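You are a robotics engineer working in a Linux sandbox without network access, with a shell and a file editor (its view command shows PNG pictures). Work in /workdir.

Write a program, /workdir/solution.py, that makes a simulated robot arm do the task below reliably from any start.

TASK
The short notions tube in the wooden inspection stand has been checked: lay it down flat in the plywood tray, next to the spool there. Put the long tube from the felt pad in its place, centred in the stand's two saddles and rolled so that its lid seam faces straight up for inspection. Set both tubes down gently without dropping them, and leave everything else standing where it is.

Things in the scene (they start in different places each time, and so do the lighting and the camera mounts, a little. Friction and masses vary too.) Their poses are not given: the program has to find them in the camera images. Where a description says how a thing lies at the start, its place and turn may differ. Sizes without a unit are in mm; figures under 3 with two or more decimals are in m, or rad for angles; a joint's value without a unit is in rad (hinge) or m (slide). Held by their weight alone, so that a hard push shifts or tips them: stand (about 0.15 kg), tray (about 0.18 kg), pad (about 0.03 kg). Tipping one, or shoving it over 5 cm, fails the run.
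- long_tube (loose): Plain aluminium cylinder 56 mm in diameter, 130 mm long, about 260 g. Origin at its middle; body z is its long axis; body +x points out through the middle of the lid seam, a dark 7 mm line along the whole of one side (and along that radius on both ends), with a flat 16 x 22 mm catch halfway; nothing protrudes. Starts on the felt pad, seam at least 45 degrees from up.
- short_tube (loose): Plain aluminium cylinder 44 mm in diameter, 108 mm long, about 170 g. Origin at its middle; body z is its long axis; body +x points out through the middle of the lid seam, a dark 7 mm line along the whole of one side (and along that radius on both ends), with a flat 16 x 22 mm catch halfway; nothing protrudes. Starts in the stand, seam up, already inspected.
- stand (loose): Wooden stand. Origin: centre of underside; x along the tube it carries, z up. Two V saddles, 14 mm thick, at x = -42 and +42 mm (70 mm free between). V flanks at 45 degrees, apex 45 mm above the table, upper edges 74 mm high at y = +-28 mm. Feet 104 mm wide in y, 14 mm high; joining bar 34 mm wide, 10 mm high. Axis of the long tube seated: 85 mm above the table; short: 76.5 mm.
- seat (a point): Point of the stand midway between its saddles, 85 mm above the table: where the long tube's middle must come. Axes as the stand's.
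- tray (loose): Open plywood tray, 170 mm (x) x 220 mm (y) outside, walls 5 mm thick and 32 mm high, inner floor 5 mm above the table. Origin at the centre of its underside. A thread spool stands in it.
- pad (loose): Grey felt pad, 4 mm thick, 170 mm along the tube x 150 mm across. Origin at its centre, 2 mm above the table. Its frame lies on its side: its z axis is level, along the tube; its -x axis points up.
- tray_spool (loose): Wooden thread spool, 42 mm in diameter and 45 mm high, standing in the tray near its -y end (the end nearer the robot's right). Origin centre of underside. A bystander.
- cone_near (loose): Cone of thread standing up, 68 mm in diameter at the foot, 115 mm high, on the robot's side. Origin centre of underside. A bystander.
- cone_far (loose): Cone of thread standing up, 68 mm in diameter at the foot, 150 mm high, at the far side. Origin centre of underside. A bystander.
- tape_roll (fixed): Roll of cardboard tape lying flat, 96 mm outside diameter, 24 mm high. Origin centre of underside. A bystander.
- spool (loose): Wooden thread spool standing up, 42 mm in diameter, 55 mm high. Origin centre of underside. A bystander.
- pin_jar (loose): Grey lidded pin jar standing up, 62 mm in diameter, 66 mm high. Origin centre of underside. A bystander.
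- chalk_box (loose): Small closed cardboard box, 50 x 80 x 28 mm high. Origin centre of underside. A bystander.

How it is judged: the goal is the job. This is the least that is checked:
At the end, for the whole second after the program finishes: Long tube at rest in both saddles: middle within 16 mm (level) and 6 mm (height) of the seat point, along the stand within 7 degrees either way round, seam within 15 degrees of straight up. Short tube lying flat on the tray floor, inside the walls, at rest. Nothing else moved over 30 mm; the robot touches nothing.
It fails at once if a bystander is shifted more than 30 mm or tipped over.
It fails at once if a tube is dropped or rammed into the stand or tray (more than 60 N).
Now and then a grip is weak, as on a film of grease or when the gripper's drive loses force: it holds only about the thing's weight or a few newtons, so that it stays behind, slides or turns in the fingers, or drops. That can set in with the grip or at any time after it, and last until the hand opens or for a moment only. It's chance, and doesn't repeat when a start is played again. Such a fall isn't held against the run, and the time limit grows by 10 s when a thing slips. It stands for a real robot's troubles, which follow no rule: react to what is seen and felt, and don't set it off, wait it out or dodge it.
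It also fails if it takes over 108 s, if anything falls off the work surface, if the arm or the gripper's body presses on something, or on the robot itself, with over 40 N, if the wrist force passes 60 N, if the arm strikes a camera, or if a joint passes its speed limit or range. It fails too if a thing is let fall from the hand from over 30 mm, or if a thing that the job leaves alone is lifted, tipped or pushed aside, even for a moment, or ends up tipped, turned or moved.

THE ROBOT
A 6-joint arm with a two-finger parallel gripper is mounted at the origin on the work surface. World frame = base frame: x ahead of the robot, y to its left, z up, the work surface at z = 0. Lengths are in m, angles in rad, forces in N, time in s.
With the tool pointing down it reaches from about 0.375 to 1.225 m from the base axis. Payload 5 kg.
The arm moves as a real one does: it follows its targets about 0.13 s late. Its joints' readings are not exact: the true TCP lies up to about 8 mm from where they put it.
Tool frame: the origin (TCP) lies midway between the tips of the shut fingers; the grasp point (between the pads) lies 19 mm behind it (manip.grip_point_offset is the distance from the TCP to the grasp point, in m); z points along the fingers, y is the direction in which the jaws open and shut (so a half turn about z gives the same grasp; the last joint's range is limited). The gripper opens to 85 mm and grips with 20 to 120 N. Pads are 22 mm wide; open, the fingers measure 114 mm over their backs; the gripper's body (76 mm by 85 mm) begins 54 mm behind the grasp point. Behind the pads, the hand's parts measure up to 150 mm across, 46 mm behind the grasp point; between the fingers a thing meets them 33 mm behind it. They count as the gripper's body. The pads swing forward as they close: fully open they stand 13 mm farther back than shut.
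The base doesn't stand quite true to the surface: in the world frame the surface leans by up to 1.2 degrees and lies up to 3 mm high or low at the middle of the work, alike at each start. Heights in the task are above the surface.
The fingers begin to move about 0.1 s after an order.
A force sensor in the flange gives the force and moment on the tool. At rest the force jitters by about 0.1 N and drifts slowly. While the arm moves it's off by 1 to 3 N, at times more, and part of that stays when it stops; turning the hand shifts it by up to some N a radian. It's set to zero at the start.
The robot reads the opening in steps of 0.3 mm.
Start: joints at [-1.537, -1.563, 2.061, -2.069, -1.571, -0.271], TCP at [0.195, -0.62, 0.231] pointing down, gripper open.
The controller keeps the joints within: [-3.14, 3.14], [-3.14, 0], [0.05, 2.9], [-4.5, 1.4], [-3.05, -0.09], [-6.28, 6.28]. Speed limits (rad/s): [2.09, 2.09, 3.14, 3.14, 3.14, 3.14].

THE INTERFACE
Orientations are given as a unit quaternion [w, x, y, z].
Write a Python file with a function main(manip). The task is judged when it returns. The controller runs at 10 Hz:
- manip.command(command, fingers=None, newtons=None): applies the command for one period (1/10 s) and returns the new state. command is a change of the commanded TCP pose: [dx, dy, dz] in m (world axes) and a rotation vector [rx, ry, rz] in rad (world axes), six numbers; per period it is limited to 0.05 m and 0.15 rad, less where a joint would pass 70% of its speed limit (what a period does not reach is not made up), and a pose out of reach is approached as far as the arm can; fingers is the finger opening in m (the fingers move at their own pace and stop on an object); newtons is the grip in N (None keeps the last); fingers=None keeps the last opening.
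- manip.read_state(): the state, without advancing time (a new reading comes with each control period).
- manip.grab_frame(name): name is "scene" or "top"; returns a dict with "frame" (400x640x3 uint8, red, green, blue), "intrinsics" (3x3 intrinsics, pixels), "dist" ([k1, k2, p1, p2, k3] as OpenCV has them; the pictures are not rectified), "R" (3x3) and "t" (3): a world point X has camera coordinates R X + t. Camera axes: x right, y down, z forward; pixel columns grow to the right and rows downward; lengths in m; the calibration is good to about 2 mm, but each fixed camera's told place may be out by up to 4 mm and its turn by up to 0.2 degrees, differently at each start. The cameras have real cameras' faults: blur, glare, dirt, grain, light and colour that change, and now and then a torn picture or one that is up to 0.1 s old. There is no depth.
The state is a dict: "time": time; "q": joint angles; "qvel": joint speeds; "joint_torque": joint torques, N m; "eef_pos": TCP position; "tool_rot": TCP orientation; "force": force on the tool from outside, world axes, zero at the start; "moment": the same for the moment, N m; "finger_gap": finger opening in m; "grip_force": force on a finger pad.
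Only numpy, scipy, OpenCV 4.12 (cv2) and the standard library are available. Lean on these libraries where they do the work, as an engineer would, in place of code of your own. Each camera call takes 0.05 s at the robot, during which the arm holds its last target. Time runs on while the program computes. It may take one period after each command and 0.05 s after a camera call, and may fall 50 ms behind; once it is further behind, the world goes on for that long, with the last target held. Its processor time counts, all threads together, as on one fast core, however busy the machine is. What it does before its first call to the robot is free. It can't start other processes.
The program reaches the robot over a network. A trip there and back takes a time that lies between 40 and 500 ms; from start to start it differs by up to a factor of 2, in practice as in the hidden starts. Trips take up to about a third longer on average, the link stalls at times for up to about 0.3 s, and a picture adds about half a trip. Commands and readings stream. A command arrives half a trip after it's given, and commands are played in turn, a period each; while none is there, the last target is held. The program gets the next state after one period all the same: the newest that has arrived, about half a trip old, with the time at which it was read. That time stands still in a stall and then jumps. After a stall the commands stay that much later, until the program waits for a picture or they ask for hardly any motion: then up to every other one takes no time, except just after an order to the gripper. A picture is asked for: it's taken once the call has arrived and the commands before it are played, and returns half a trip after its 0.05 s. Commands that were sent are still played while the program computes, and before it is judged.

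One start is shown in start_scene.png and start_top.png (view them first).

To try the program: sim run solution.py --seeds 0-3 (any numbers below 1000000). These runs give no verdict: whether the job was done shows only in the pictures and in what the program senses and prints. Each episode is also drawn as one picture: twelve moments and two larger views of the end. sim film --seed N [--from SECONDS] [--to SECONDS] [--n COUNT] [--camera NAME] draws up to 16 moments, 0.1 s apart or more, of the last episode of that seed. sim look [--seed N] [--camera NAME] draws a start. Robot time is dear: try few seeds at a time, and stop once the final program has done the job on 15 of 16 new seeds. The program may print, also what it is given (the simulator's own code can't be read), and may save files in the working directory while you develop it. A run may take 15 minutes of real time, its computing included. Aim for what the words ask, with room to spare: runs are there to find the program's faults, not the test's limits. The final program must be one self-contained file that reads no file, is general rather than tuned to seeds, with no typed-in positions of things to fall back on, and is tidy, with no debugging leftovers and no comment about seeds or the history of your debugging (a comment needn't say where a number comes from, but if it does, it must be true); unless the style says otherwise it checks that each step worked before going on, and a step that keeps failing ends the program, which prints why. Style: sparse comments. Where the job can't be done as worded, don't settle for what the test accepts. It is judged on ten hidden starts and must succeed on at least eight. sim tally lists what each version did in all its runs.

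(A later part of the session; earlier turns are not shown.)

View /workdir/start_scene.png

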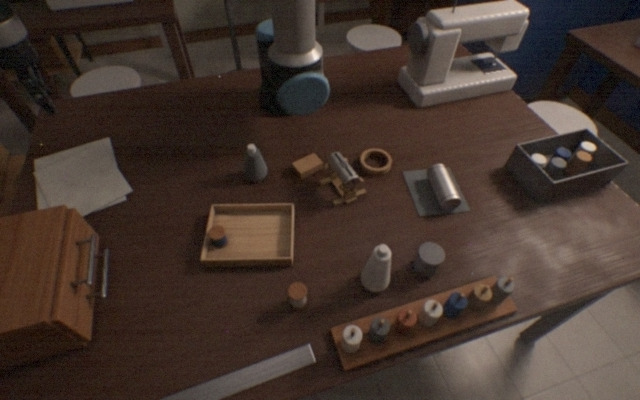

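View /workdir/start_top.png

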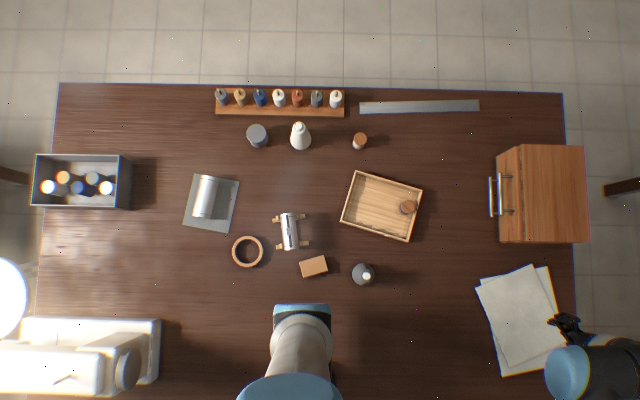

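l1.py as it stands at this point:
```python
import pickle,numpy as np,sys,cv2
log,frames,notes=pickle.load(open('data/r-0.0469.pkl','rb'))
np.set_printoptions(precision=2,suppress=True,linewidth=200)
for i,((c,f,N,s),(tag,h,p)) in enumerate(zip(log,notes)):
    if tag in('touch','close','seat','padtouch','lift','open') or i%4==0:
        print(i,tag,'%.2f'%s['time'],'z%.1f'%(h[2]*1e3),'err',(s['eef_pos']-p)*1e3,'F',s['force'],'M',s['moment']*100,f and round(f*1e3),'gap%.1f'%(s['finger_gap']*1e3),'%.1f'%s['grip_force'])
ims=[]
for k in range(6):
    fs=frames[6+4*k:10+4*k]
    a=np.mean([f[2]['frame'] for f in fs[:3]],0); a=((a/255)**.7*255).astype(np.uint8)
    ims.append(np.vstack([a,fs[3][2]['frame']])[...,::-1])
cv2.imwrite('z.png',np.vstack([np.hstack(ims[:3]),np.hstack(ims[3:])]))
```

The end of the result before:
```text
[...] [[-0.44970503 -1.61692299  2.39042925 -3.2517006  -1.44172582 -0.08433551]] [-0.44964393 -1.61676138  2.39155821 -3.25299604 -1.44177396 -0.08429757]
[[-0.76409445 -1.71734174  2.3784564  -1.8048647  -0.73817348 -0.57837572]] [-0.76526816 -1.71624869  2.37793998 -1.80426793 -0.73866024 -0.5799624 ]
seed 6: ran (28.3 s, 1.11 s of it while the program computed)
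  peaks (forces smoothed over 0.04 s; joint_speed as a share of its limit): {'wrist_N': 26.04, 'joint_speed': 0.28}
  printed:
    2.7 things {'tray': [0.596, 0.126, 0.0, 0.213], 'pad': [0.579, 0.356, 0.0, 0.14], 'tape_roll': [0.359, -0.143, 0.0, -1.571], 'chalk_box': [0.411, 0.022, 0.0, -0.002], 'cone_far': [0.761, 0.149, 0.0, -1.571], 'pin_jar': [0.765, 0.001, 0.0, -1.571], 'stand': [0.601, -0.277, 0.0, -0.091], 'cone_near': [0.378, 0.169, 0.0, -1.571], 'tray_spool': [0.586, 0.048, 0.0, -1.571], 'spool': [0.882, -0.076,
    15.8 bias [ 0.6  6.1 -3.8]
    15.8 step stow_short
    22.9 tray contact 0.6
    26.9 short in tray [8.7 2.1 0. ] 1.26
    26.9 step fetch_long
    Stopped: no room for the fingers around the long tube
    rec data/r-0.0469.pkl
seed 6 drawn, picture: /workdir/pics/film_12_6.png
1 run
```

```bash
cd /workdir; cat > off.py <<'E'
import pickle,sys,numpy as np
exec(open('all.py').read().replace('def main(','def main_('))
np.set_printoptions(precision=3,suppress=True,linewidth=200)
def note(*a): print(*a)
class Fake:
    def __init__(s,frames,state): s.fr=list(frames); s.st=state
    def grab_frame(s,n):
        i=[k for k,f in enumerate(s.fr) if f[0]==n][0]; return s.fr.pop(i)[2]
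    def read_state(s): return s.st
def load(p):
    log,frames,notes=pickle.load(open(p,'rb')); return Job(Fake(frames,log[0][3])),log,frames,notes
def dump(log,a,b,job=None):
    for i in range(a,min(b,len(log))):
        c,f,N,s=log[i]; print(i,'%.2f'%s['time'],(c[:3]*1e3).round(1),(s['eef_pos']*1e3).round(1),'F',s['force'].round(1),round(f*1e3),'gap%.1f'%(s['finger_gap']*1e3),'%.1f'%s['grip_force'])
E
python3 - <<'E'
from off import *
j,log,fr,no=load('data/r-0.0469.pkl')
p=j.tubes[LONG]
for b in j.blocks(LONG): print(b, clearance([p],[b],.085))
print(search(j.first_views,'spool',np.ones(GRID.shape[:2],bool)))
dump(log,0,225)
E
```

```text
things {'tray': [0.596, 0.126, 0.0, 0.213], 'pad': [0.579, 0.356, 0.0, 0.14], 'tape_roll': [0.359, -0.143, 0.0, -1.571], 'chalk_box': [0.411, 0.022, 0.0, -0.002], 'cone_far': [0.761, 0.149, 0.0, -1.571], 'pin_jar': [0.765, 0.001, 0.0, -1.571], 'stand': [0.601, -0.277, 0.0, -0.091], 'cone_near': [0.378, 0.169, 0.0, -1.571], 'tray_spool': [0.586, 0.048, 0.0, -1.571], 'spool': [0.882, -0.076, 0.0, -1.571]} 0 [0.565 0.366 0.032 0.145 0.    0.   ] 1.19
Block(pose=array([0.515, 0.109, 0.   , 0.213, 0.   , 0.   ]), half=(0.0025, 0.11), height=0.032) [0.113]
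Block(pose=array([0.676, 0.143, 0.   , 0.213, 0.   , 0.   ]), half=(0.0025, 0.11), height=0.032) [0.091]
Block(pose=array([0.618, 0.021, 0.   , 0.213, 0.   , 0.   ]), half=(0.085, 0.0025), height=0.032) [0.275]
Block(pose=array([0.573, 0.231, 0.   , 0.213, 0.   , 0.   ]), half=(0.085, 0.0025), height=0.032) [0.071]
Block(pose=array([ 0.359, -0.143,  0.   , -1.571,  0.   ,  0.   ]), half=(0.048,), height=0.024) [0.365]
Block(pose=array([ 0.411,  0.022,  0.   , -0.003,  0.   ,  0.   ]), half=(0.025, 0.04), height=0.028) [0.257]
Block(pose=array([ 0.761,  0.149,  0.   , -1.571,  0.   ,  0.   ]), half=(0.034,), height=0.075) [0.195]
Block(pose=array([ 0.761,  0.149,  0.   , -1.571,  0.   ,  0.   ]), half=(0.026,), height=0.15) [0.203]
Block(pose=array([ 0.765,  0.001,  0.   , -1.571,  0.   ,  0.   ]), half=(0.031,), height=0.066) [0.314]
Block(pose=array([ 0.559, -0.274,  0.   , -0.091,  0.   ,  0.   ]), half=(0.007, 0.036), height=0.074) [0.433]
Block(pose=array([ 0.559, -0.274,  0.   , -0.091,  0.   ,  0.   ]), half=(0.008, 0.052), height=0.014) [0.451]
Block(pose=array([ 0.643, -0.281,  0.   , -0.091,  0.   ,  0.   ]), half=(0.007, 0.036), height=0.074) [0.456]
Block(pose=array([ 0.643, -0.281,  0.   , -0.091,  0.   ,  0.   ]), half=(0.008, 0.052), height=0.014) [0.474]
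Block(pose=array([ 0.378,  0.169,  0.   , -1.571,  0.   ,  0.   ]), half=(0.034,), height=0.0575) [0.189]
Block(pose=array([ 0.378,  0.169,  0.   , -1.571,  0.   ,  0.   ]), half=(0.026,), height=0.115) [0.159]
Block(pose=array([ 0.586,  0.048,  0.   , -1.571,  0.   ,  0.   ]), half=(0.021,), height=0.05) [0.225]
Block(pose=array([ 0.882, -0.076,  0.   , -1.571,  0.   ,  0.   ]), half=(0.021,), height=0.055) [0.456]
Block(pose=array([ 0.601, -0.277,  0.   , -0.091,  0.   ,  0.   ]), half=(0.054, 0.022), height=np.float64(0.0985)) [0.433]
Block(pose=array([ 0.5 , -1.05,  0.  ,  0.  ,  0.  ,  0.  ]), half=(1.0, 0.5), height=0.16) [0.646]
Block(pose=array([0.5 , 1.05, 0.  , 0.  , 0.  , 0.  ]), half=(1.0, 0.5), height=0.16) [0.109]
Block(pose=array([1.33, 0.  , 0.  , 0.  , 0.  , 0.  ]), half=(0.5, 1.0), height=0.12) [0.215]
Block(pose=array([0., 0., 0., 0., 0., 0.]), half=(0.13,), height=0.3) [-0.026]
[(np.float32(0.8851518), array([ 0.882, -0.077,  0.   , -1.571,  0.   ,  0.   ])), (np.float32(0.7434285), array([ 0.892,  0.104,  0.   , -1.571,  0.   ,  0.   ])), (np.float32(0.673467), array([ 0.582,  0.624,  0.   , -1.571,  0.   ,  0.   ])), (np.float32(0.5637252), array([ 0.891,  0.226,  0.   , -1.571,  0.   ,  0.   ])), (np.float32(0.5202906), array([ 0.892, -0.017,  0.   , -1.571,  0.   ,  0.   ])), (np.float32(0.30315667), array([ 0.881,  0.048,  0.   , -1.571,  0.   ,  0.   ]))]
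0 2.82 [ 3.3  2.8 -0.8] [ 195.1 -620.1  231.3] F [ 0.1 -0.   0.1] 0 gap85.5 0.0
1 2.91 [ 9.8  8.3 -2.3] [ 195.  -620.1  231.3] F [-0.2  0.1  0.1] 0 gap85.5 0.0
2 3.02 [16.4 13.9 -3.8] [ 196.5 -618.9  231. ] F [-0.7 -0.1 -0.1] 0 gap79.9 0.0
3 3.12 [23.  19.5 -5.3] [ 200.6 -615.5  230.1] F [-1.2 -0.4  0.9] 0 gap67.4 0.0
4 3.22 [26.3 22.3 -6.1] [ 210.6 -607.1  227.7] F [-0.5 -0.3  1.4] 0 gap52.9 0.0
5 3.30 [26.3 22.3 -6.1] [ 224.  -596.   224.7] F [-2.  -1.2  0.2] 0 gap40.1 0.0
6 3.39 [26.3 22.3 -6.1] [ 243.5 -579.7  220.3] F [-1.3 -0.1  0.3] 0 gap25.5 0.0
7 3.52 [26.3 22.3 -6.1] [ 274.8 -553.4  213. ] F [-0.2 -1.5 -2.3] 0 gap5.9 0.0
8 3.62 [26.3 22.3 -6.1] [ 300.9 -531.3  207. ] F [-2.3 -0.3  0.8] 0 gap0.0 0.0
9 3.72 [26.3 22.3 -6.1] [ 327.2 -509.1  200.9] F [-2.5  0.1 -0.2] 0 gap0.0 0.0
10 3.81 [26.3 22.3 -6.1] [ 351.3 -488.6  195.3] F [-2.4 -0.7  0.3] 0 gap0.0 0.0
11 3.91 [26.3 22.3 -6.1] [ 377.5 -466.4  189.2] F [-3.2  1.2 -0.8] 0 gap0.0 0.0
12 4.02 [26.3 22.3 -6.1] [ 406.  -442.2  182.6] F [-3.1 -0.8 -0.5] 0 gap0.0 0.0
13 4.12 [26.3 22.3 -6.1] [ 432.2 -419.9  176.4] F [-4.2 -0.4 -0.9] 0 gap0.0 0.0
14 4.22 [26.3 22.3 -6.1] [ 458.5 -397.6  170.4] F [-3.5  0.6  0.2] 0 gap0.0 0.0
15 4.33 [24.1 20.4 -6.4] [ 486.9 -373.5  163.9] F [-3.3  1.   1.2] 0 gap0.0 0.0
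16 4.42 [18.6 15.8 -7.2] [ 509.7 -354.   158.6] F [-6.   0.7 -0.4] 0 gap0.0 0.0
17 4.49 [12.1 10.2 -8.2] [ 528.6 -338.   154.2] F [-3.5 -1.3 -0.4] 0 gap0.0 0.0
18 4.61 [ 5.6  4.6 -8. ] [ 556.1 -314.6  146.7] F [-4.4 -0.6  0.7] 0 gap0.0 0.0
19 4.72 [ 1.2  0.9 -6.2] [ 576.3 -297.2  138.9] F [-4.6  0.1  0.5] 0 gap0.0 0.0
20 4.82 [ 0.1  0.  -3.8] [ 588.6 -286.5  131. ] F [-3.6  0.2  0.6] 0 gap0.0 0.0
21 4.92 [ 0.   0.  -1.3] [ 595.1 -280.9  123.4] F [-3.8 -0.5 -0.2] 0 gap0.0 0.0
22 5.02 [ 0.  0. -0.] [ 597.4 -278.7  117.3] F [-4.9 -0.2  0.6] 0 gap0.0 0.0
23 5.12 [0. 0. 0.] [ 598.  -278.2  113.3] F [-4.5 -1.1 -0.1] 0 gap0.0 0.0
24 5.22 [0. 0. 0.] [ 598.2 -278.1  111.5] F [-5.2 -0.9 -0.1] 0 gap0.0 0.0
25 5.32 [0. 0. 0.] [ 598.3 -278.1  111.1] F [-4.9 -1.1  0.3] 0 gap0.0 0.0
26 5.42 [0. 0. 0.] [ 598.3 -278.2  111. ] F [-5.5 -1.   0.5] 0 gap0.0 0.0
27 5.51 [0. 0. 0.] [ 598.3 -278.1  111. ] F [-5.4 -1.1  0.5] 0 gap0.0 0.0
28 5.62 [ 0.   0.  -0.5] [ 598.4 -278.1  111. ] F [-5.1 -0.8  0.7] 0 gap0.0 0.0
29 5.72 [ 0.   0.  -0.5] [ 598.4 -278.2  111. ] F [-5.2 -1.   0.6] 0 gap0.0 0.0
30 5.83 [ 0.   0.  -0.5] [ 598.3 -278.1  110.8] F [-5.3 -1.1  0.5] 0 gap0.0 0.0
31 5.92 [ 0.   0.  -0.5] [ 598.4 -278.1  110.5] F [-5.  -1.1  0.6] 0 gap0.0 0.0
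32 6.02 [ 0.   0.  -0.5] [ 598.4 -278.2  110. ] F [-5.1 -1.1  0.3] 0 gap0.0 0.0
33 6.12 [ 0.   0.  -0.5] [ 598.4 -278.1  109.5] F [-5.3 -0.8  0.4] 0 gap0.0 0.0
34 6.22 [ 0.   0.  -0.5] [ 598.4 -278.1  109. ] F [-4.9 -0.6  0.5] 0 gap0.0 0.0
35 6.31 [ 0.   0.  -0.5] [ 598.4 -278.1  108.6] F [-4.9 -0.7  0.3] 0 gap0.0 0.0
36 6.42 [ 0.   0.  -0.5] [ 598.4 -278.1  108. ] F [-5.1 -0.7  0.6] 0 gap0.0 0.0
37 6.51 [ 0.   0.  -0.5] [ 598.4 -278.1  107.6] F [-5.  -0.6  0.2] 0 gap0.0 0.0
38 6.60 [ 0.   0.  -0.5] [ 598.4 -278.1  107.1] F [-5.  -0.9  0.2] 0 gap0.0 0.0
39 6.71 [ 0.   0.  -0.5] [ 598.4 -278.1  106.6] F [-5.  -0.9  0.3] 0 gap0.0 0.0
40 6.82 [ 0.   0.  -0.5] [ 598.5 -278.1  106. ] F [-4.7 -0.7  0.2] 0 gap0.0 0.0
41 6.89 [ 0.   0.  -0.5] [ 598.5 -278.1  105.7] F [-4.8 -0.9  0.3] 0 gap0.0 0.0
42 7.02 [ 0.   0.  -0.5] [ 598.5 -278.1  105. ] F [-5.1 -0.7  0.4] 0 gap0.0 0.0
43 7.12 [ 0.   0.  -0.5] [ 598.5 -278.1  104.5] F [-5.1 -0.4  0.3] 0 gap0.0 0.0
44 7.22 [ 0.   0.  -0.5] [ 598.5 -278.1  104. ] F [-5.1 -0.9  0.5] 0 gap0.0 0.0
45 7.32 [ 0.   0.  -0.5] [ 598.5 -278.1  103.5] F [-5.3 -0.5  0.9] 0 gap0.0 0.0
46 7.40 [ 0.   0.  -0.5] [ 598.5 -278.1  103.1] F [-4.8 -0.9  0.9] 0 gap0.0 0.0
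47 7.52 [ 0.   0.  -0.5] [ 598.5 -278.1  102.5] F [-4.7 -1.2  0.5] 0 gap0.0 0.0
48 7.59 [ 0.   0.  -0.5] [ 598.5 -278.1  102.2] F [-5.1 -1.3  0.9] 0 gap0.0 0.0
49 7.72 [ 0.   0.  -0.5] [ 598.5 -278.1  101.5] F [-4.6 -0.9  1.1] 0 gap0.0 0.0
50 7.82 [ 0.   0.  -0.5] [ 598.6 -278.1  101. ] F [-4.6 -0.8  0.6] 0 gap0.0 0.0
51 7.90 [ 0.   0.  -0.5] [ 598.6 -278.1  100.6] F [-4.8 -0.9  0.8] 0 gap0.0 0.0
52 8.02 [ 0.   0.  -0.5] [ 598.6 -278.1  100. ] F [-4.7 -0.7  0.6] 0 gap0.0 0.0
53 8.12 [ 0.   0.  -0.5] [ 598.6 -278.1   99.5] F [-5.1 -1.   0.6] 0 gap0.0 0.0
54 8.22 [ 0.   0.  -0.5] [ 598.6 -278.1   99. ] F [-5.1 -1.   0.7] 0 gap0.0 0.0
55 8.32 [ 0.   0.  -0.5] [ 598.6 -278.1   98.5] F [-4.8 -0.7  0.6] 0 gap0.0 0.0
56 8.41 [ 0.   0.  -0.5] [ 598.6 -278.1   98.1] F [-5.1 -0.6  0.3] 0 gap0.0 0.0
57 8.53 [ 0.   0.  -0.5] [ 598.6 -278.1   97.5] F [-5.1 -0.5  0.5] 0 gap0.0 0.0
58 8.61 [ 0.   0.  -0.5] [ 598.6 -278.1   97. ] F [-4.9 -0.6  0.4] 0 gap0.0 0.0
59 8.71 [ 0.   0.  -0.5] [ 598.7 -278.1   96.6] F [-4.8 -0.5  1.1] 0 gap0.0 0.0
60 8.80 [ 0.   0.  -0.5] [ 598.7 -278.1   96.1] F [-5.  -0.4  0.4] 0 gap0.0 0.0
61 8.92 [ 0.   0.  -0.5] [ 598.7 -278.1   95.5] F [-5.  -0.8  0.7] 0 gap0.0 0.0
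62 9.02 [ 0.   0.  -0.5] [ 598.7 -278.1   95. ] F [-4.6 -0.2  0.8] 0 gap0.0 0.0
63 9.11 [ 0.   0.  -0.5] [ 598.7 -278.1   94.6] F [-4.9 -0.5  0.3] 0 gap0.0 0.0
64 9.22 [ 0.   0.  -0.5] [ 598.9 -278.2   94.2] F [-7.   0.3  7.6] 0 gap0.0 3.7
65 9.32 [-0. -0.  2.] [ 599.  -278.3   94.1] F [-8.3  0.5 13.2] 0 gap0.0 6.4
66 9.41 [-0. -0.  1.] [ 599.2 -278.5   93.9] F [-9.   1.  17.9] 0 gap0.0 8.8
67 9.53 [-0.  -0.   1.9] [ 599.3 -278.5   94.1] F [-6.1 -1.   9.2] 0 gap-0.0 4.6
68 9.60 [-0.  -0.   1.9] [ 599.  -278.3   94.5] F [-4.3 -1.4  0.4] 0 gap-0.0 0.1
69 9.72 [-0.  -0.   1.9] [ 598.7 -278.1   95.6] F [-4.7 -1.2 -0.6] 0 gap0.0 0.0
70 9.81 [-0. -0.  1.] [ 598.6 -278.1   97.1] F [-4.6 -1.   0.1] 0 gap0.0 0.0
71 9.92 [0. 0. 0.] [ 598.6 -278.1   99.2] F [-5.3 -0.4 -0.4] 72 gap0.0 0.0
72 10.01 [0. 0. 0.] [ 598.6 -278.1  100.8] F [-5.  -0.4 -0.5] 72 gap0.0 0.0
73 10.09 [0. 0. 0.] [ 598.6 -278.1  101.7] F [-5.3 -0.   0.2] 72 gap0.0 0.0
74 10.22 [0. 0. 0.] [ 598.6 -278.1  102.2] F [-5.1 -0.6  0.2] 72 gap16.9 0.0
75 10.32 [0. 0. 0.] [ 598.5 -278.1  102.2] F [-5.1 -0.5  0.2] 72 gap30.9 0.0
76 10.41 [0. 0. 0.] [ 598.5 -278.1  102.2] F [-4.9 -0.5  0.1] 72 gap44.5 0.0
77 10.48 [0. 0. 0.] [ 598.6 -278.1  102.2] F [-5.  -0.4  0.1] 72 gap55.5 0.0
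78 10.62 [0. 0. 0.] [ 598.5 -278.1  102.2] F [-4.8 -0.3  0. ] 72 gap71.9 0.0
79 10.71 [ 0.   0.  -1.2] [ 598.5 -278.1  102.2] F [-5.1 -0.5 -0. ] 72 gap71.9 0.0
80 10.82 [ 0.1  0.  -3.7] [ 598.5 -278.1  102.2] F [-5.  -0.4  0.3] 72 gap71.9 0.0
81 10.92 [ 0.1  0.  -6.2] [ 598.6 -278.1  101.8] F [-5.2 -0.5  0.3] 72 gap71.9 0.0
82 11.01 [ 0.2  0.1 -8.7] [ 598.7 -278.1  100.3] F [-5.2 -0.4  0.5] 72 gap71.9 0.0
83 11.12 [ 0.2  0.1 -9.5] [ 598.8 -278.1   96.3] F [-4.7 -1.   1.1] 72 gap71.9 0.0
84 11.20 [ 0.2  0.  -7.7] [ 598.9 -278.1   91.3] F [-3.6 -1.2  0.8] 72 gap71.9 0.0
85 11.31 [ 0.1  0.  -5.2] [ 599.1 -278.1   82.5] F [-4.5 -1.1  0.2] 72 gap71.9 0.0
86 11.42 [ 0.1  0.  -2.7] [ 599.2 -278.    73. ] F [-5.1 -0.5  0.4] 72 gap71.9 0.0
87 11.51 [ 0.   0.  -0.7] [ 599.3 -277.9   66.2] F [-4.7 -1.   0.7] 72 gap71.9 0.0
88 11.62 [0. 0. 0.] [ 599.4 -277.8   60.1] F [-4.6 -1.2  0. ] 72 gap71.9 0.0
89 11.71 [0. 0. 0.] [ 599.4 -277.8   57.8] F [-4.3 -1.   0.8] 72 gap71.9 0.0
90 11.82 [0. 0. 0.] [ 599.5 -277.8   56.5] F [-4.8 -1.1  0.4] 72 gap71.9 0.0
91 11.92 [0. 0. 0.] [ 599.5 -277.8   56.3] F [-4.8 -1.   0.7] 72 gap71.9 0.0
92 12.02 [0. 0. 0.] [ 599.5 -277.8   56.2] F [-5.1 -0.8  0.6] 72 gap71.9 0.0
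93 12.11 [0. 0. 0.] [ 599.5 -277.8   56.2] F [-5.  -0.7  0.5] 72 gap71.9 0.0
94 12.22 [0.1 0.8 0. ] [ 599.5 -277.8   56.2] F [-4.9 -0.9  0.6] 72 gap71.9 0.0
95 12.22 [0.1 0.8 0. ] [ 599.5 -277.8   56.2] F [-4.9 -0.8  0.6] 72 gap71.9 0.0
96 12.43 [0.1 0.8 0. ] [ 599.6 -277.6   56.2] F [-5.  -0.9  0.6] 72 gap71.9 0.0
97 12.52 [0.1 0.8 0. ] [ 599.6 -277.2   56.2] F [-4.8 -1.1  0.6] 72 gap71.9 0.0
98 12.61 [0.1 0.8 0. ] [ 599.6 -276.7   56.2] F [-4.5 -1.6  0.7] 72 gap71.9 0.0
99 12.72 [0.1 0.7 0. ] [ 599.7 -275.9   56.2] F [-4.9 -1.   0.1] 72 gap71.9 0.0
100 12.82 [0.1 0.8 0. ] [ 599.8 -275.1   56.3] F [-4.8 -1.1  0.1] 72 gap71.9 0.0
101 12.91 [0.1 0.8 0. ] [ 599.9 -274.4   56.3] F [-4.8 -1.1 -0.2] 72 gap71.9 0.0
102 13.02 [0.1 0.7 0. ] [ 599.9 -273.6   56.3] F [-4.6 -1.  -0.4] 72 gap71.9 0.0
103 13.11 [0.1 0.8 0. ] [ 600.  -272.9   56.3] F [-4.8 -1.4 -0.1] 72 gap71.9 0.0
104 13.20 [0.1 0.7 0. ] [ 600.  -272.2   56.2] F [-4.7 -1.1 -0.5] 72 gap71.9 0.0
105 13.32 [0.1 0.7 0. ] [ 600.1 -271.3   56.3] F [-4.6 -1.8 -0.4] 72 gap71.9 0.0
106 13.42 [0.1 0.8 0. ] [ 600.2 -270.5   56.3] F [-4.9 -1.5 -0.2] 72 gap71.9 0.0
107 13.50 [0.1 0.8 0. ] [ 600.3 -269.9   56.3] F [-5.  -1.4 -0.3] 72 gap71.9 0.0
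108 13.62 [0.1 0.7 0. ] [ 600.3 -269.1   56.3] F [-4.9 -1.7 -0.1] 72 gap71.9 0.0
109 13.72 [0.1 0.8 0. ] [ 600.4 -268.3   56.3] F [-4.7 -2.  -0.2] 72 gap71.9 0.0
110 13.82 [0.1 0.8 0. ] [ 600.5 -267.5   56.3] F [-4.7 -1.7  0.1] 72 gap71.9 0.0
111 13.92 [0.1 0.8 0. ] [ 600.5 -266.8   56.3] F [-5.  -1.9 -0.1] 72 gap71.9 0.0
112 14.02 [0.1 0.7 0. ] [ 600.6 -266.    56.3] F [-4.8 -1.8 -0.3] 72 gap71.9 0.0
113 14.12 [0.1 0.8 0. ] [ 600.7 -265.2   56.3] F [-5.  -1.5  0.3] 72 gap71.9 0.0
114 14.22 [0.1 0.8 0. ] [ 600.7 -264.4   56.3] F [-4.9 -1.1  0.3] 72 gap71.9 0.0
115 14.32 [0.1 0.8 0. ] [ 600.8 -263.7   56.3] F [-4.9 -1.  -0.1] 72 gap71.9 0.0
116 14.42 [0.1 0.8 0. ] [ 600.9 -262.9   56.3] F [-5.  -0.8 -0.2] 72 gap71.9 0.0
117 14.52 [0.1 0.8 0. ] [ 601.  -262.1   56.3] F [-5.  -1.1  0.3] 72 gap71.9 0.0
118 14.59 [0.1 0.8 0. ] [ 601.  -261.6   56.4] F [-4.9 -1.   0.3] 72 gap71.9 0.0
119 14.59 [0.1 0.6 0. ] [ 601.  -261.6   56.4] F [-4.9 -1.   0.3] 72 gap71.9 0.0
120 14.59 [0. 0. 0.] [ 601.  -261.6   56.4] F [-4.9 -1.   0.3] 72 gap71.9 0.0
121 14.91 [0. 0. 0.] [ 601.2 -259.1   56.4] F [-5.  -1.   0.3] 72 gap71.9 0.0
122 15.02 [0.1 0.8 0. ] [ 601.3 -258.5   56.4] F [-5.  -1.2  0.4] 72 gap71.9 0.0
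123 15.12 [0.1 0.8 0. ] [ 601.3 -258.1   56.4] F [-4.7 -1.3  0.3] 72 gap71.9 0.0
124 15.21 [0.1 0.8 0. ] [ 601.3 -257.9   56.4] F [-4.7 -2.3  0.1] 72 gap71.9 0.4
125 15.32 [-0.1 -1.2 -0. ] [ 601.4 -257.3   56.4] F [-4.5 -2.3  0. ] 72 gap71.9 0.4
126 15.42 [-0.3 -3.3 -0. ] [ 601.5 -256.5   56.4] F [-4.5 -1.8  0.1] 72 gap71.9 0.4
127 15.49 [-0.4 -4.  -0. ] [ 601.5 -256.1   56.4] F [-4.5 -1.8 -0.2] 72 gap71.9 0.4
128 15.59 [-0.4 -4.  -0. ] [ 601.4 -256.7   56.4] F [-4.7 -0.8 -0.1] 72 gap71.9 0.0
129 15.71 [-0.3 -2.8 -0. ] [ 601.2 -259.6   56.4] F [-4.5 -0.   0.1] 72 gap71.9 0.0
130 15.80 [-0.1 -0.8 -0. ] [ 600.9 -262.9   56.3] F [-4.4 -0.8 -0.1] 72 gap71.9 0.0
131 15.92 [0. 0. 0.] [ 600.5 -267.3   56.3] F [-4.7 -0.7 -0.3] 72 gap71.9 0.0
132 16.02 [0. 0. 0.] [ 600.2 -270.1   56.3] F [-5.  -1.2  0.1] 72 gap71.9 0.0
133 16.12 [0. 0. 0.] [ 600.1 -271.3   56.3] F [-5.1 -0.8  0.5] 72 gap71.9 0.0
134 16.23 [0. 0. 0.] [ 600.1 -271.7   56.3] F [-5.4 -0.8  0.1] 65 gap71.9 0.0
135 16.32 [0. 0. 0.] [ 600.1 -271.7   56.3] F [-4.9 -0.5  0.2] 58 gap71.9 0.0
136 16.43 [0. 0. 0.] [ 600.1 -271.8   56.3] F [-4.8 -0.8  0.1] 51 gap70.7 0.0
137 16.52 [0. 0. 0.] [ 600.1 -271.8   56.3] F [-4.8 -0.8  0.4] 44 gap63.6 0.0
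138 16.62 [0. 0. 0.] [ 600.1 -271.7   56.3] F [-5.  -0.7  0.1] 37 gap57.6 0.0
139 16.71 [0. 0. 0.] [ 600.1 -271.8   56.3] F [-4.8 -0.9  0.3] 0 gap51.1 0.0
140 16.80 [0. 0. 0.] [ 600.1 -271.8   56.3] F [-5.1 -0.   1. ] 0 gap44.0 0.3
141 16.91 [0. 0. 0.] [ 600.2 -271.9   56.5] F [-5.6  0.2  3.4] 0 gap43.1 35.0
142 17.02 [0. 0. 0.] [ 600.2 -271.8   56.5] F [-5.9  0.1  3.6] 0 gap43.1 35.0
143 17.05 [-0.  -0.   1.2] [ 600.2 -271.8   56.4] F [-5.9  0.2  3.8] 0 gap43.1 35.0
144 17.23 [-0.1 -0.   3.7] [ 600.2 -271.8   56.5] F [-6.  -0.   3.7] 0 gap43.1 35.0
145 17.32 [-0.1 -0.   6.2] [ 600.2 -271.8   56.4] F [-5.7  0.1  3.5] 0 gap43.1 35.0
146 17.42 [-0.2 -0.1  8.7] [ 600.  -271.7   56.7] F [-5.1 -0.8 -2.4] 0 gap43.1 35.8
147 17.52 [-0.2  2.1  9.2] [ 599.8 -271.6   58.3] F [-4.6 -0.7 -2.8] 0 gap43.1 35.8
148 17.61 [-0.3  8.6  6.6] [ 599.7 -271.6   61.9] F [-4.9 -1.  -3.6] 0 gap43.1 35.8
149 17.72 [-0.4 17.3  3.2] [ 599.6 -271.7   68.8] F [-4.3 -1.1 -2.9] 0 gap43.1 35.8
150 17.82 [-0.5 26.  -0.2] [ 599.5 -271.    77.1] F [-5.2 -0.8 -2.8] 0 gap43.1 35.8
151 17.92 [-0.5 32.6 -2.7] [ 599.4 -267.3   85.4] F [-4.8 -3.1 -1.7] 0 gap43.1 35.8
152 18.02 [-0.5 34.8 -3.5] [ 599.2 -257.2   91.4] F [-5.4 -2.1 -1.9] 0 gap43.1 35.8
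153 18.12 [-0.5 34.8 -3.5] [ 598.9 -238.9   94.2] F [-4.4 -3.6 -1.6] 0 gap43.1 35.8
154 18.20 [-0.5 34.8 -3.5] [ 598.8 -217.5   94.3] F [-4.9 -3.8 -1.2] 0 gap43.1 35.8
155 18.31 [-0.5 34.8 -3.5] [ 598.3 -183.7   91.9] F [-5.2 -2.5 -2. ] 0 gap43.1 35.8
156 18.42 [-0.5 34.8 -3.5] [ 597.8 -146.9   88.4] F [-4.9 -1.6 -1.5] 0 gap43.1 35.8
157 18.52 [-0.5 34.8 -3.5] [ 597.2 -112.2   84.8] F [-5.  -0.7 -0.9] 0 gap43.1 35.8
158 18.62 [-0.5 34.8 -3.5] [596.7 -77.4  81.3] F [-4.4 -1.7 -2.8] 0 gap43.1 35.8
159 18.72 [-0.5 32.2 -3.7] [596.2 -42.7  77.8] F [-4.3 -1.5 -1.4] 0 gap43.1 35.8
160 18.82 [-0.4 25.2 -4.2] [595.5  -5.   73.9] F [-5.5 -0.9 -2.4] 0 gap43.1 35.8
161 18.92 [-0.2 16.5 -4.8] [595.   26.9  70.7] F [-6.5 -3.1 -0.8] 0 gap43.1 35.8
162 19.02 [-0.   7.8 -5.4] [594.4  60.8  67.1] F [-6.3 -0.9 -1.6] 0 gap43.1 35.8
163 19.12 [ 0.1  1.8 -5.9] [593.8  91.1  63.3] F [-5.6 -2.6 -0.6] 0 gap43.1 35.8
164 19.21 [ 0.1  0.  -6. ] [593.3 113.2  59.3] F [-7.2 -0.8 -2.4] 0 gap43.1 35.8
165 19.32 [ 0.1  0.  -5.9] [592.9 130.4  54.1] F [-5.6 -1.  -2.2] 0 gap43.1 35.8
166 19.42 [ 0.1  0.  -5.1] [592.8 138.3  48.6] F [-4.9 -1.7 -0.9] 0 gap43.1 35.8
167 19.52 [ 0.1  0.  -3.6] [592.8 141.1  42.8] F [-6.1 -1.7 -1.9] 0 gap43.1 35.8
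168 19.62 [ 0.   0.  -2.1] [593.  141.8  36.9] F [-5.  -2.1 -1.1] 0 gap43.1 35.8
169 19.70 [ 0.   0.  -0.7] [593.  142.   32.1] F [-5.5 -1.7 -1.1] 0 gap43.1 35.8
170 19.82 [0. 0. 0.] [593.1 142.   26.4] F [-5.5 -1.9 -1.8] 0 gap43.1 35.8
171 19.92 [0. 0. 0.] [593.1 142.1  23. ] F [-5.5 -1.6 -2. ] 0 gap43.1 35.8
172 20.02 [0. 0. 0.] [593.2 142.1  21. ] F [-5.7 -1.5 -1.2] 0 gap43.1 35.8
173 20.12 [0. 0. 0.] [593.2 142.1  20.2] F [-5.7 -1.5 -1.8] 0 gap43.1 35.8
174 20.15 [0. 0. 0.] [593.2 142.1  20.1] F [-5.5 -1.1 -1.6] 0 gap43.1 35.8
175 20.15 [0. 0. 0.] [593.2 142.1  20.1] F [-5.5 -1.1 -1.6] 0 gap43.1 35.8
176 20.42 [0. 0. 0.] [593.3 142.1  20. ] F [-5.4 -1.2 -1.7] 0 gap43.1 35.8
177 20.51 [ 0.   0.  -0.5] [593.3 142.1  20. ] F [-5.7 -1.4 -1.7] 0 gap43.1 35.8
178 20.62 [ 0.   0.  -0.5] [593.3 142.1  20. ] F [-5.7 -1.6 -1.7] 0 gap43.1 35.8
179 20.70 [ 0.   0.  -0.5] [593.3 142.1  19.9] F [-5.8 -1.4 -1.6] 0 gap43.1 35.8
180 20.82 [ 0.   0.  -0.5] [593.3 142.1  19.6] F [-5.7 -1.8 -1.7] 0 gap43.1 35.8
181 20.91 [ 0.   0.  -0.5] [593.3 142.1  19.1] F [-5.9 -1.7 -1.7] 0 gap43.1 35.8
182 21.01 [ 0.   0.  -0.5] [593.3 142.1  18.6] F [-5.9 -2.1 -1.7] 0 gap43.1 35.8
183 21.12 [ 0.   0.  -0.5] [593.3 142.1  18.1] F [-5.5 -2.3 -1.7] 0 gap43.1 35.8
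184 21.22 [ 0.   0.  -0.5] [593.3 142.1  17.6] F [-5.5 -1.9 -2.3] 0 gap43.1 35.8
185 21.32 [ 0.   0.  -0.5] [593.3 142.1  17.1] F [-5.2 -2.  -1.8] 0 gap43.1 35.8
186 21.42 [ 0.   0.  -0.5] [593.4 142.1  16.6] F [-5.5 -1.9 -1.6] 0 gap43.1 35.8
187 21.52 [ 0.   0.  -0.5] [593.4 142.1  16.1] F [-5.6 -1.9 -1.7] 0 gap43.1 35.8
188 21.61 [ 0.   0.  -0.5] [593.4 142.1  15.7] F [-5.4 -2.2 -1.6] 0 gap43.1 35.8
189 21.72 [ 0.   0.  -0.5] [593.4 142.1  15.1] F [-5.4 -1.9 -1.4] 0 gap43.1 35.8
190 21.81 [ 0.   0.  -0.5] [593.4 142.1  14.7] F [-5.5 -2.  -1.5] 0 gap43.1 35.8
191 21.92 [ 0.   0.  -0.5] [593.4 142.1  14.1] F [-5.5 -1.6 -1.6] 0 gap43.1 35.8
192 22.00 [ 0.   0.  -0.5] [593.4 142.1  13.7] F [-5.7 -1.6 -2.1] 0 gap43.1 35.8
193 22.11 [ 0.   0.  -0.5] [593.4 142.1  13.2] F [-6.  -1.4 -2. ] 0 gap43.1 35.8
194 22.22 [ 0.   0.  -0.5] [593.4 142.1  12.6] F [-5.7 -1.4 -1.6] 0 gap43.1 35.8
195 22.32 [ 0.   0.  -0.5] [593.5 142.1  12.1] F [-5.9 -1.6 -1.9] 0 gap43.1 35.8
196 22.42 [ 0.   0.  -0.5] [593.4 142.1  11.6] F [-5.9 -1.9 -1.9] 0 gap43.1 35.8
197 22.52 [ 0.   0.  -0.5] [593.5 142.2  11.1] F [-6.  -1.5 -1.8] 0 gap43.1 35.8
198 22.62 [ 0.   0.  -0.5] [593.5 142.2  10.6] F [-5.8 -1.8 -2.2] 0 gap43.1 35.8
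199 22.72 [ 0.   0.  -0.5] [593.5 142.2  10.1] F [-6.1 -1.1 -2.4] 0 gap43.1 35.8
200 22.80 [ 0.   0.  -0.5] [593.5 142.1   9.7] F [-7.9 -1.3  5.2] 0 gap43.1 36.4
201 22.91 [-0.  -0.   1.9] [594.  142.1   9.6] F [-10.   -1.7  14.4] 0 gap43.1 37.3
202 23.02 [0. 0. 0.] [594.5 142.1   9.5] F [-12.5  -1.8  24.4] 0 gap43.1 38.2
203 23.12 [0. 0. 0.] [594.7 142.1   9.6] F [-8.3 -1.6 16.1] 0 gap43.1 37.5
204 23.21 [0. 0. 0.] [594.1 142.1   9.8] F [-5.3 -2.2  0.3] 43 gap43.1 36.0
205 23.32 [0. 0. 0.] [593.6 142.1   9.9] F [-5.8 -2.6 -1.5] 45 gap43.1 35.9
206 23.42 [0. 0. 0.] [593.5 142.1   9.9] F [-5.9 -2.4 -1.7] 48 gap43.1 35.9
207 23.52 [0. 0. 0.] [593.5 142.1   9.9] F [-5.9 -2.4 -1.5] 66 gap43.1 35.9
208 23.61 [0. 0. 0.] [593.6 142.1  10. ] F [-5.8 -2.3  0.9] 66 gap44.8 0.0
209 23.72 [0. 0. 0.] [593.6 142.1  10. ] F [-5.9 -2.2  0.6] 66 gap48.1 0.0
210 23.80 [0. 0. 0.] [593.7 142.1  10. ] F [-5.8 -2.2  0.8] 66 gap58.8 0.0
211 23.93 [0. 0. 0.] [593.7 142.1  10. ] F [-5.7 -2.1  0.6] 66 gap65.9 0.0
212 24.02 [-0.  -0.   1.9] [593.6 142.2  10. ] F [-5.7 -2.2  0.4] 66 gap65.9 0.0
213 24.11 [-0.1 -0.   5.6] [593.7 142.1  10. ] F [-5.8 -2.1  0.6] 66 gap65.9 0.0
214 24.21 [-0.2 -0.1  9.4] [593.6 142.1  10.2] F [-5.9 -2.3  0.2] 66 gap65.9 0.0
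215 24.32 [-0.3 -0.1 13.1] [593.5 142.1  12.1] F [-5.3 -1.8 -0.5] 66 gap65.9 0.0
216 24.42 [-0.6  4.1 14.3] [593.4 142.1  16.9] F [-6.1 -2.2 -0.9] 66 gap65.9 0.0
217 24.51 [-1.  12.5 12.9] [593.2 142.   24.6] F [-5.6 -1.5 -1.6] 66 gap65.9 0.0
218 24.62 [-1.5 20.9 11.5] [593.  142.6  37.3] F [-5.6 -0.7  0.1] 66 gap65.9 0.0
219 24.70 [-2.  29.3 10.2] [592.7 145.5  48.5] F [-6.4 -3.7 -0.6] 66 gap65.9 0.0
220 24.82 [-2.2 33.6  9.5] [591.9 157.6  63.8] F [-6.3 -4.3  1.5] 66 gap65.9 0.0
221 24.90 [-2.2 33.6  9.5] [590.9 172.8  73.7] F [-4.5 -3.   0.1] 66 gap65.9 0.0
222 25.02 [-2.1 32.2  9.1] [588.9 205.6  87. ] F [-4.7 -3.1 -0.2] 66 gap65.9 0.0
223 25.12 [-1.7 26.5  7.5] [587.  234.7  96. ] F [-4.  -1.4  0.7] 66 gap65.9 0.0
224 25.21 [-1.2 18.1  5.1] [585.1 264.9 104.7] F [-5.2 -1.1  0.6] 66 gap65.9 0.0
```

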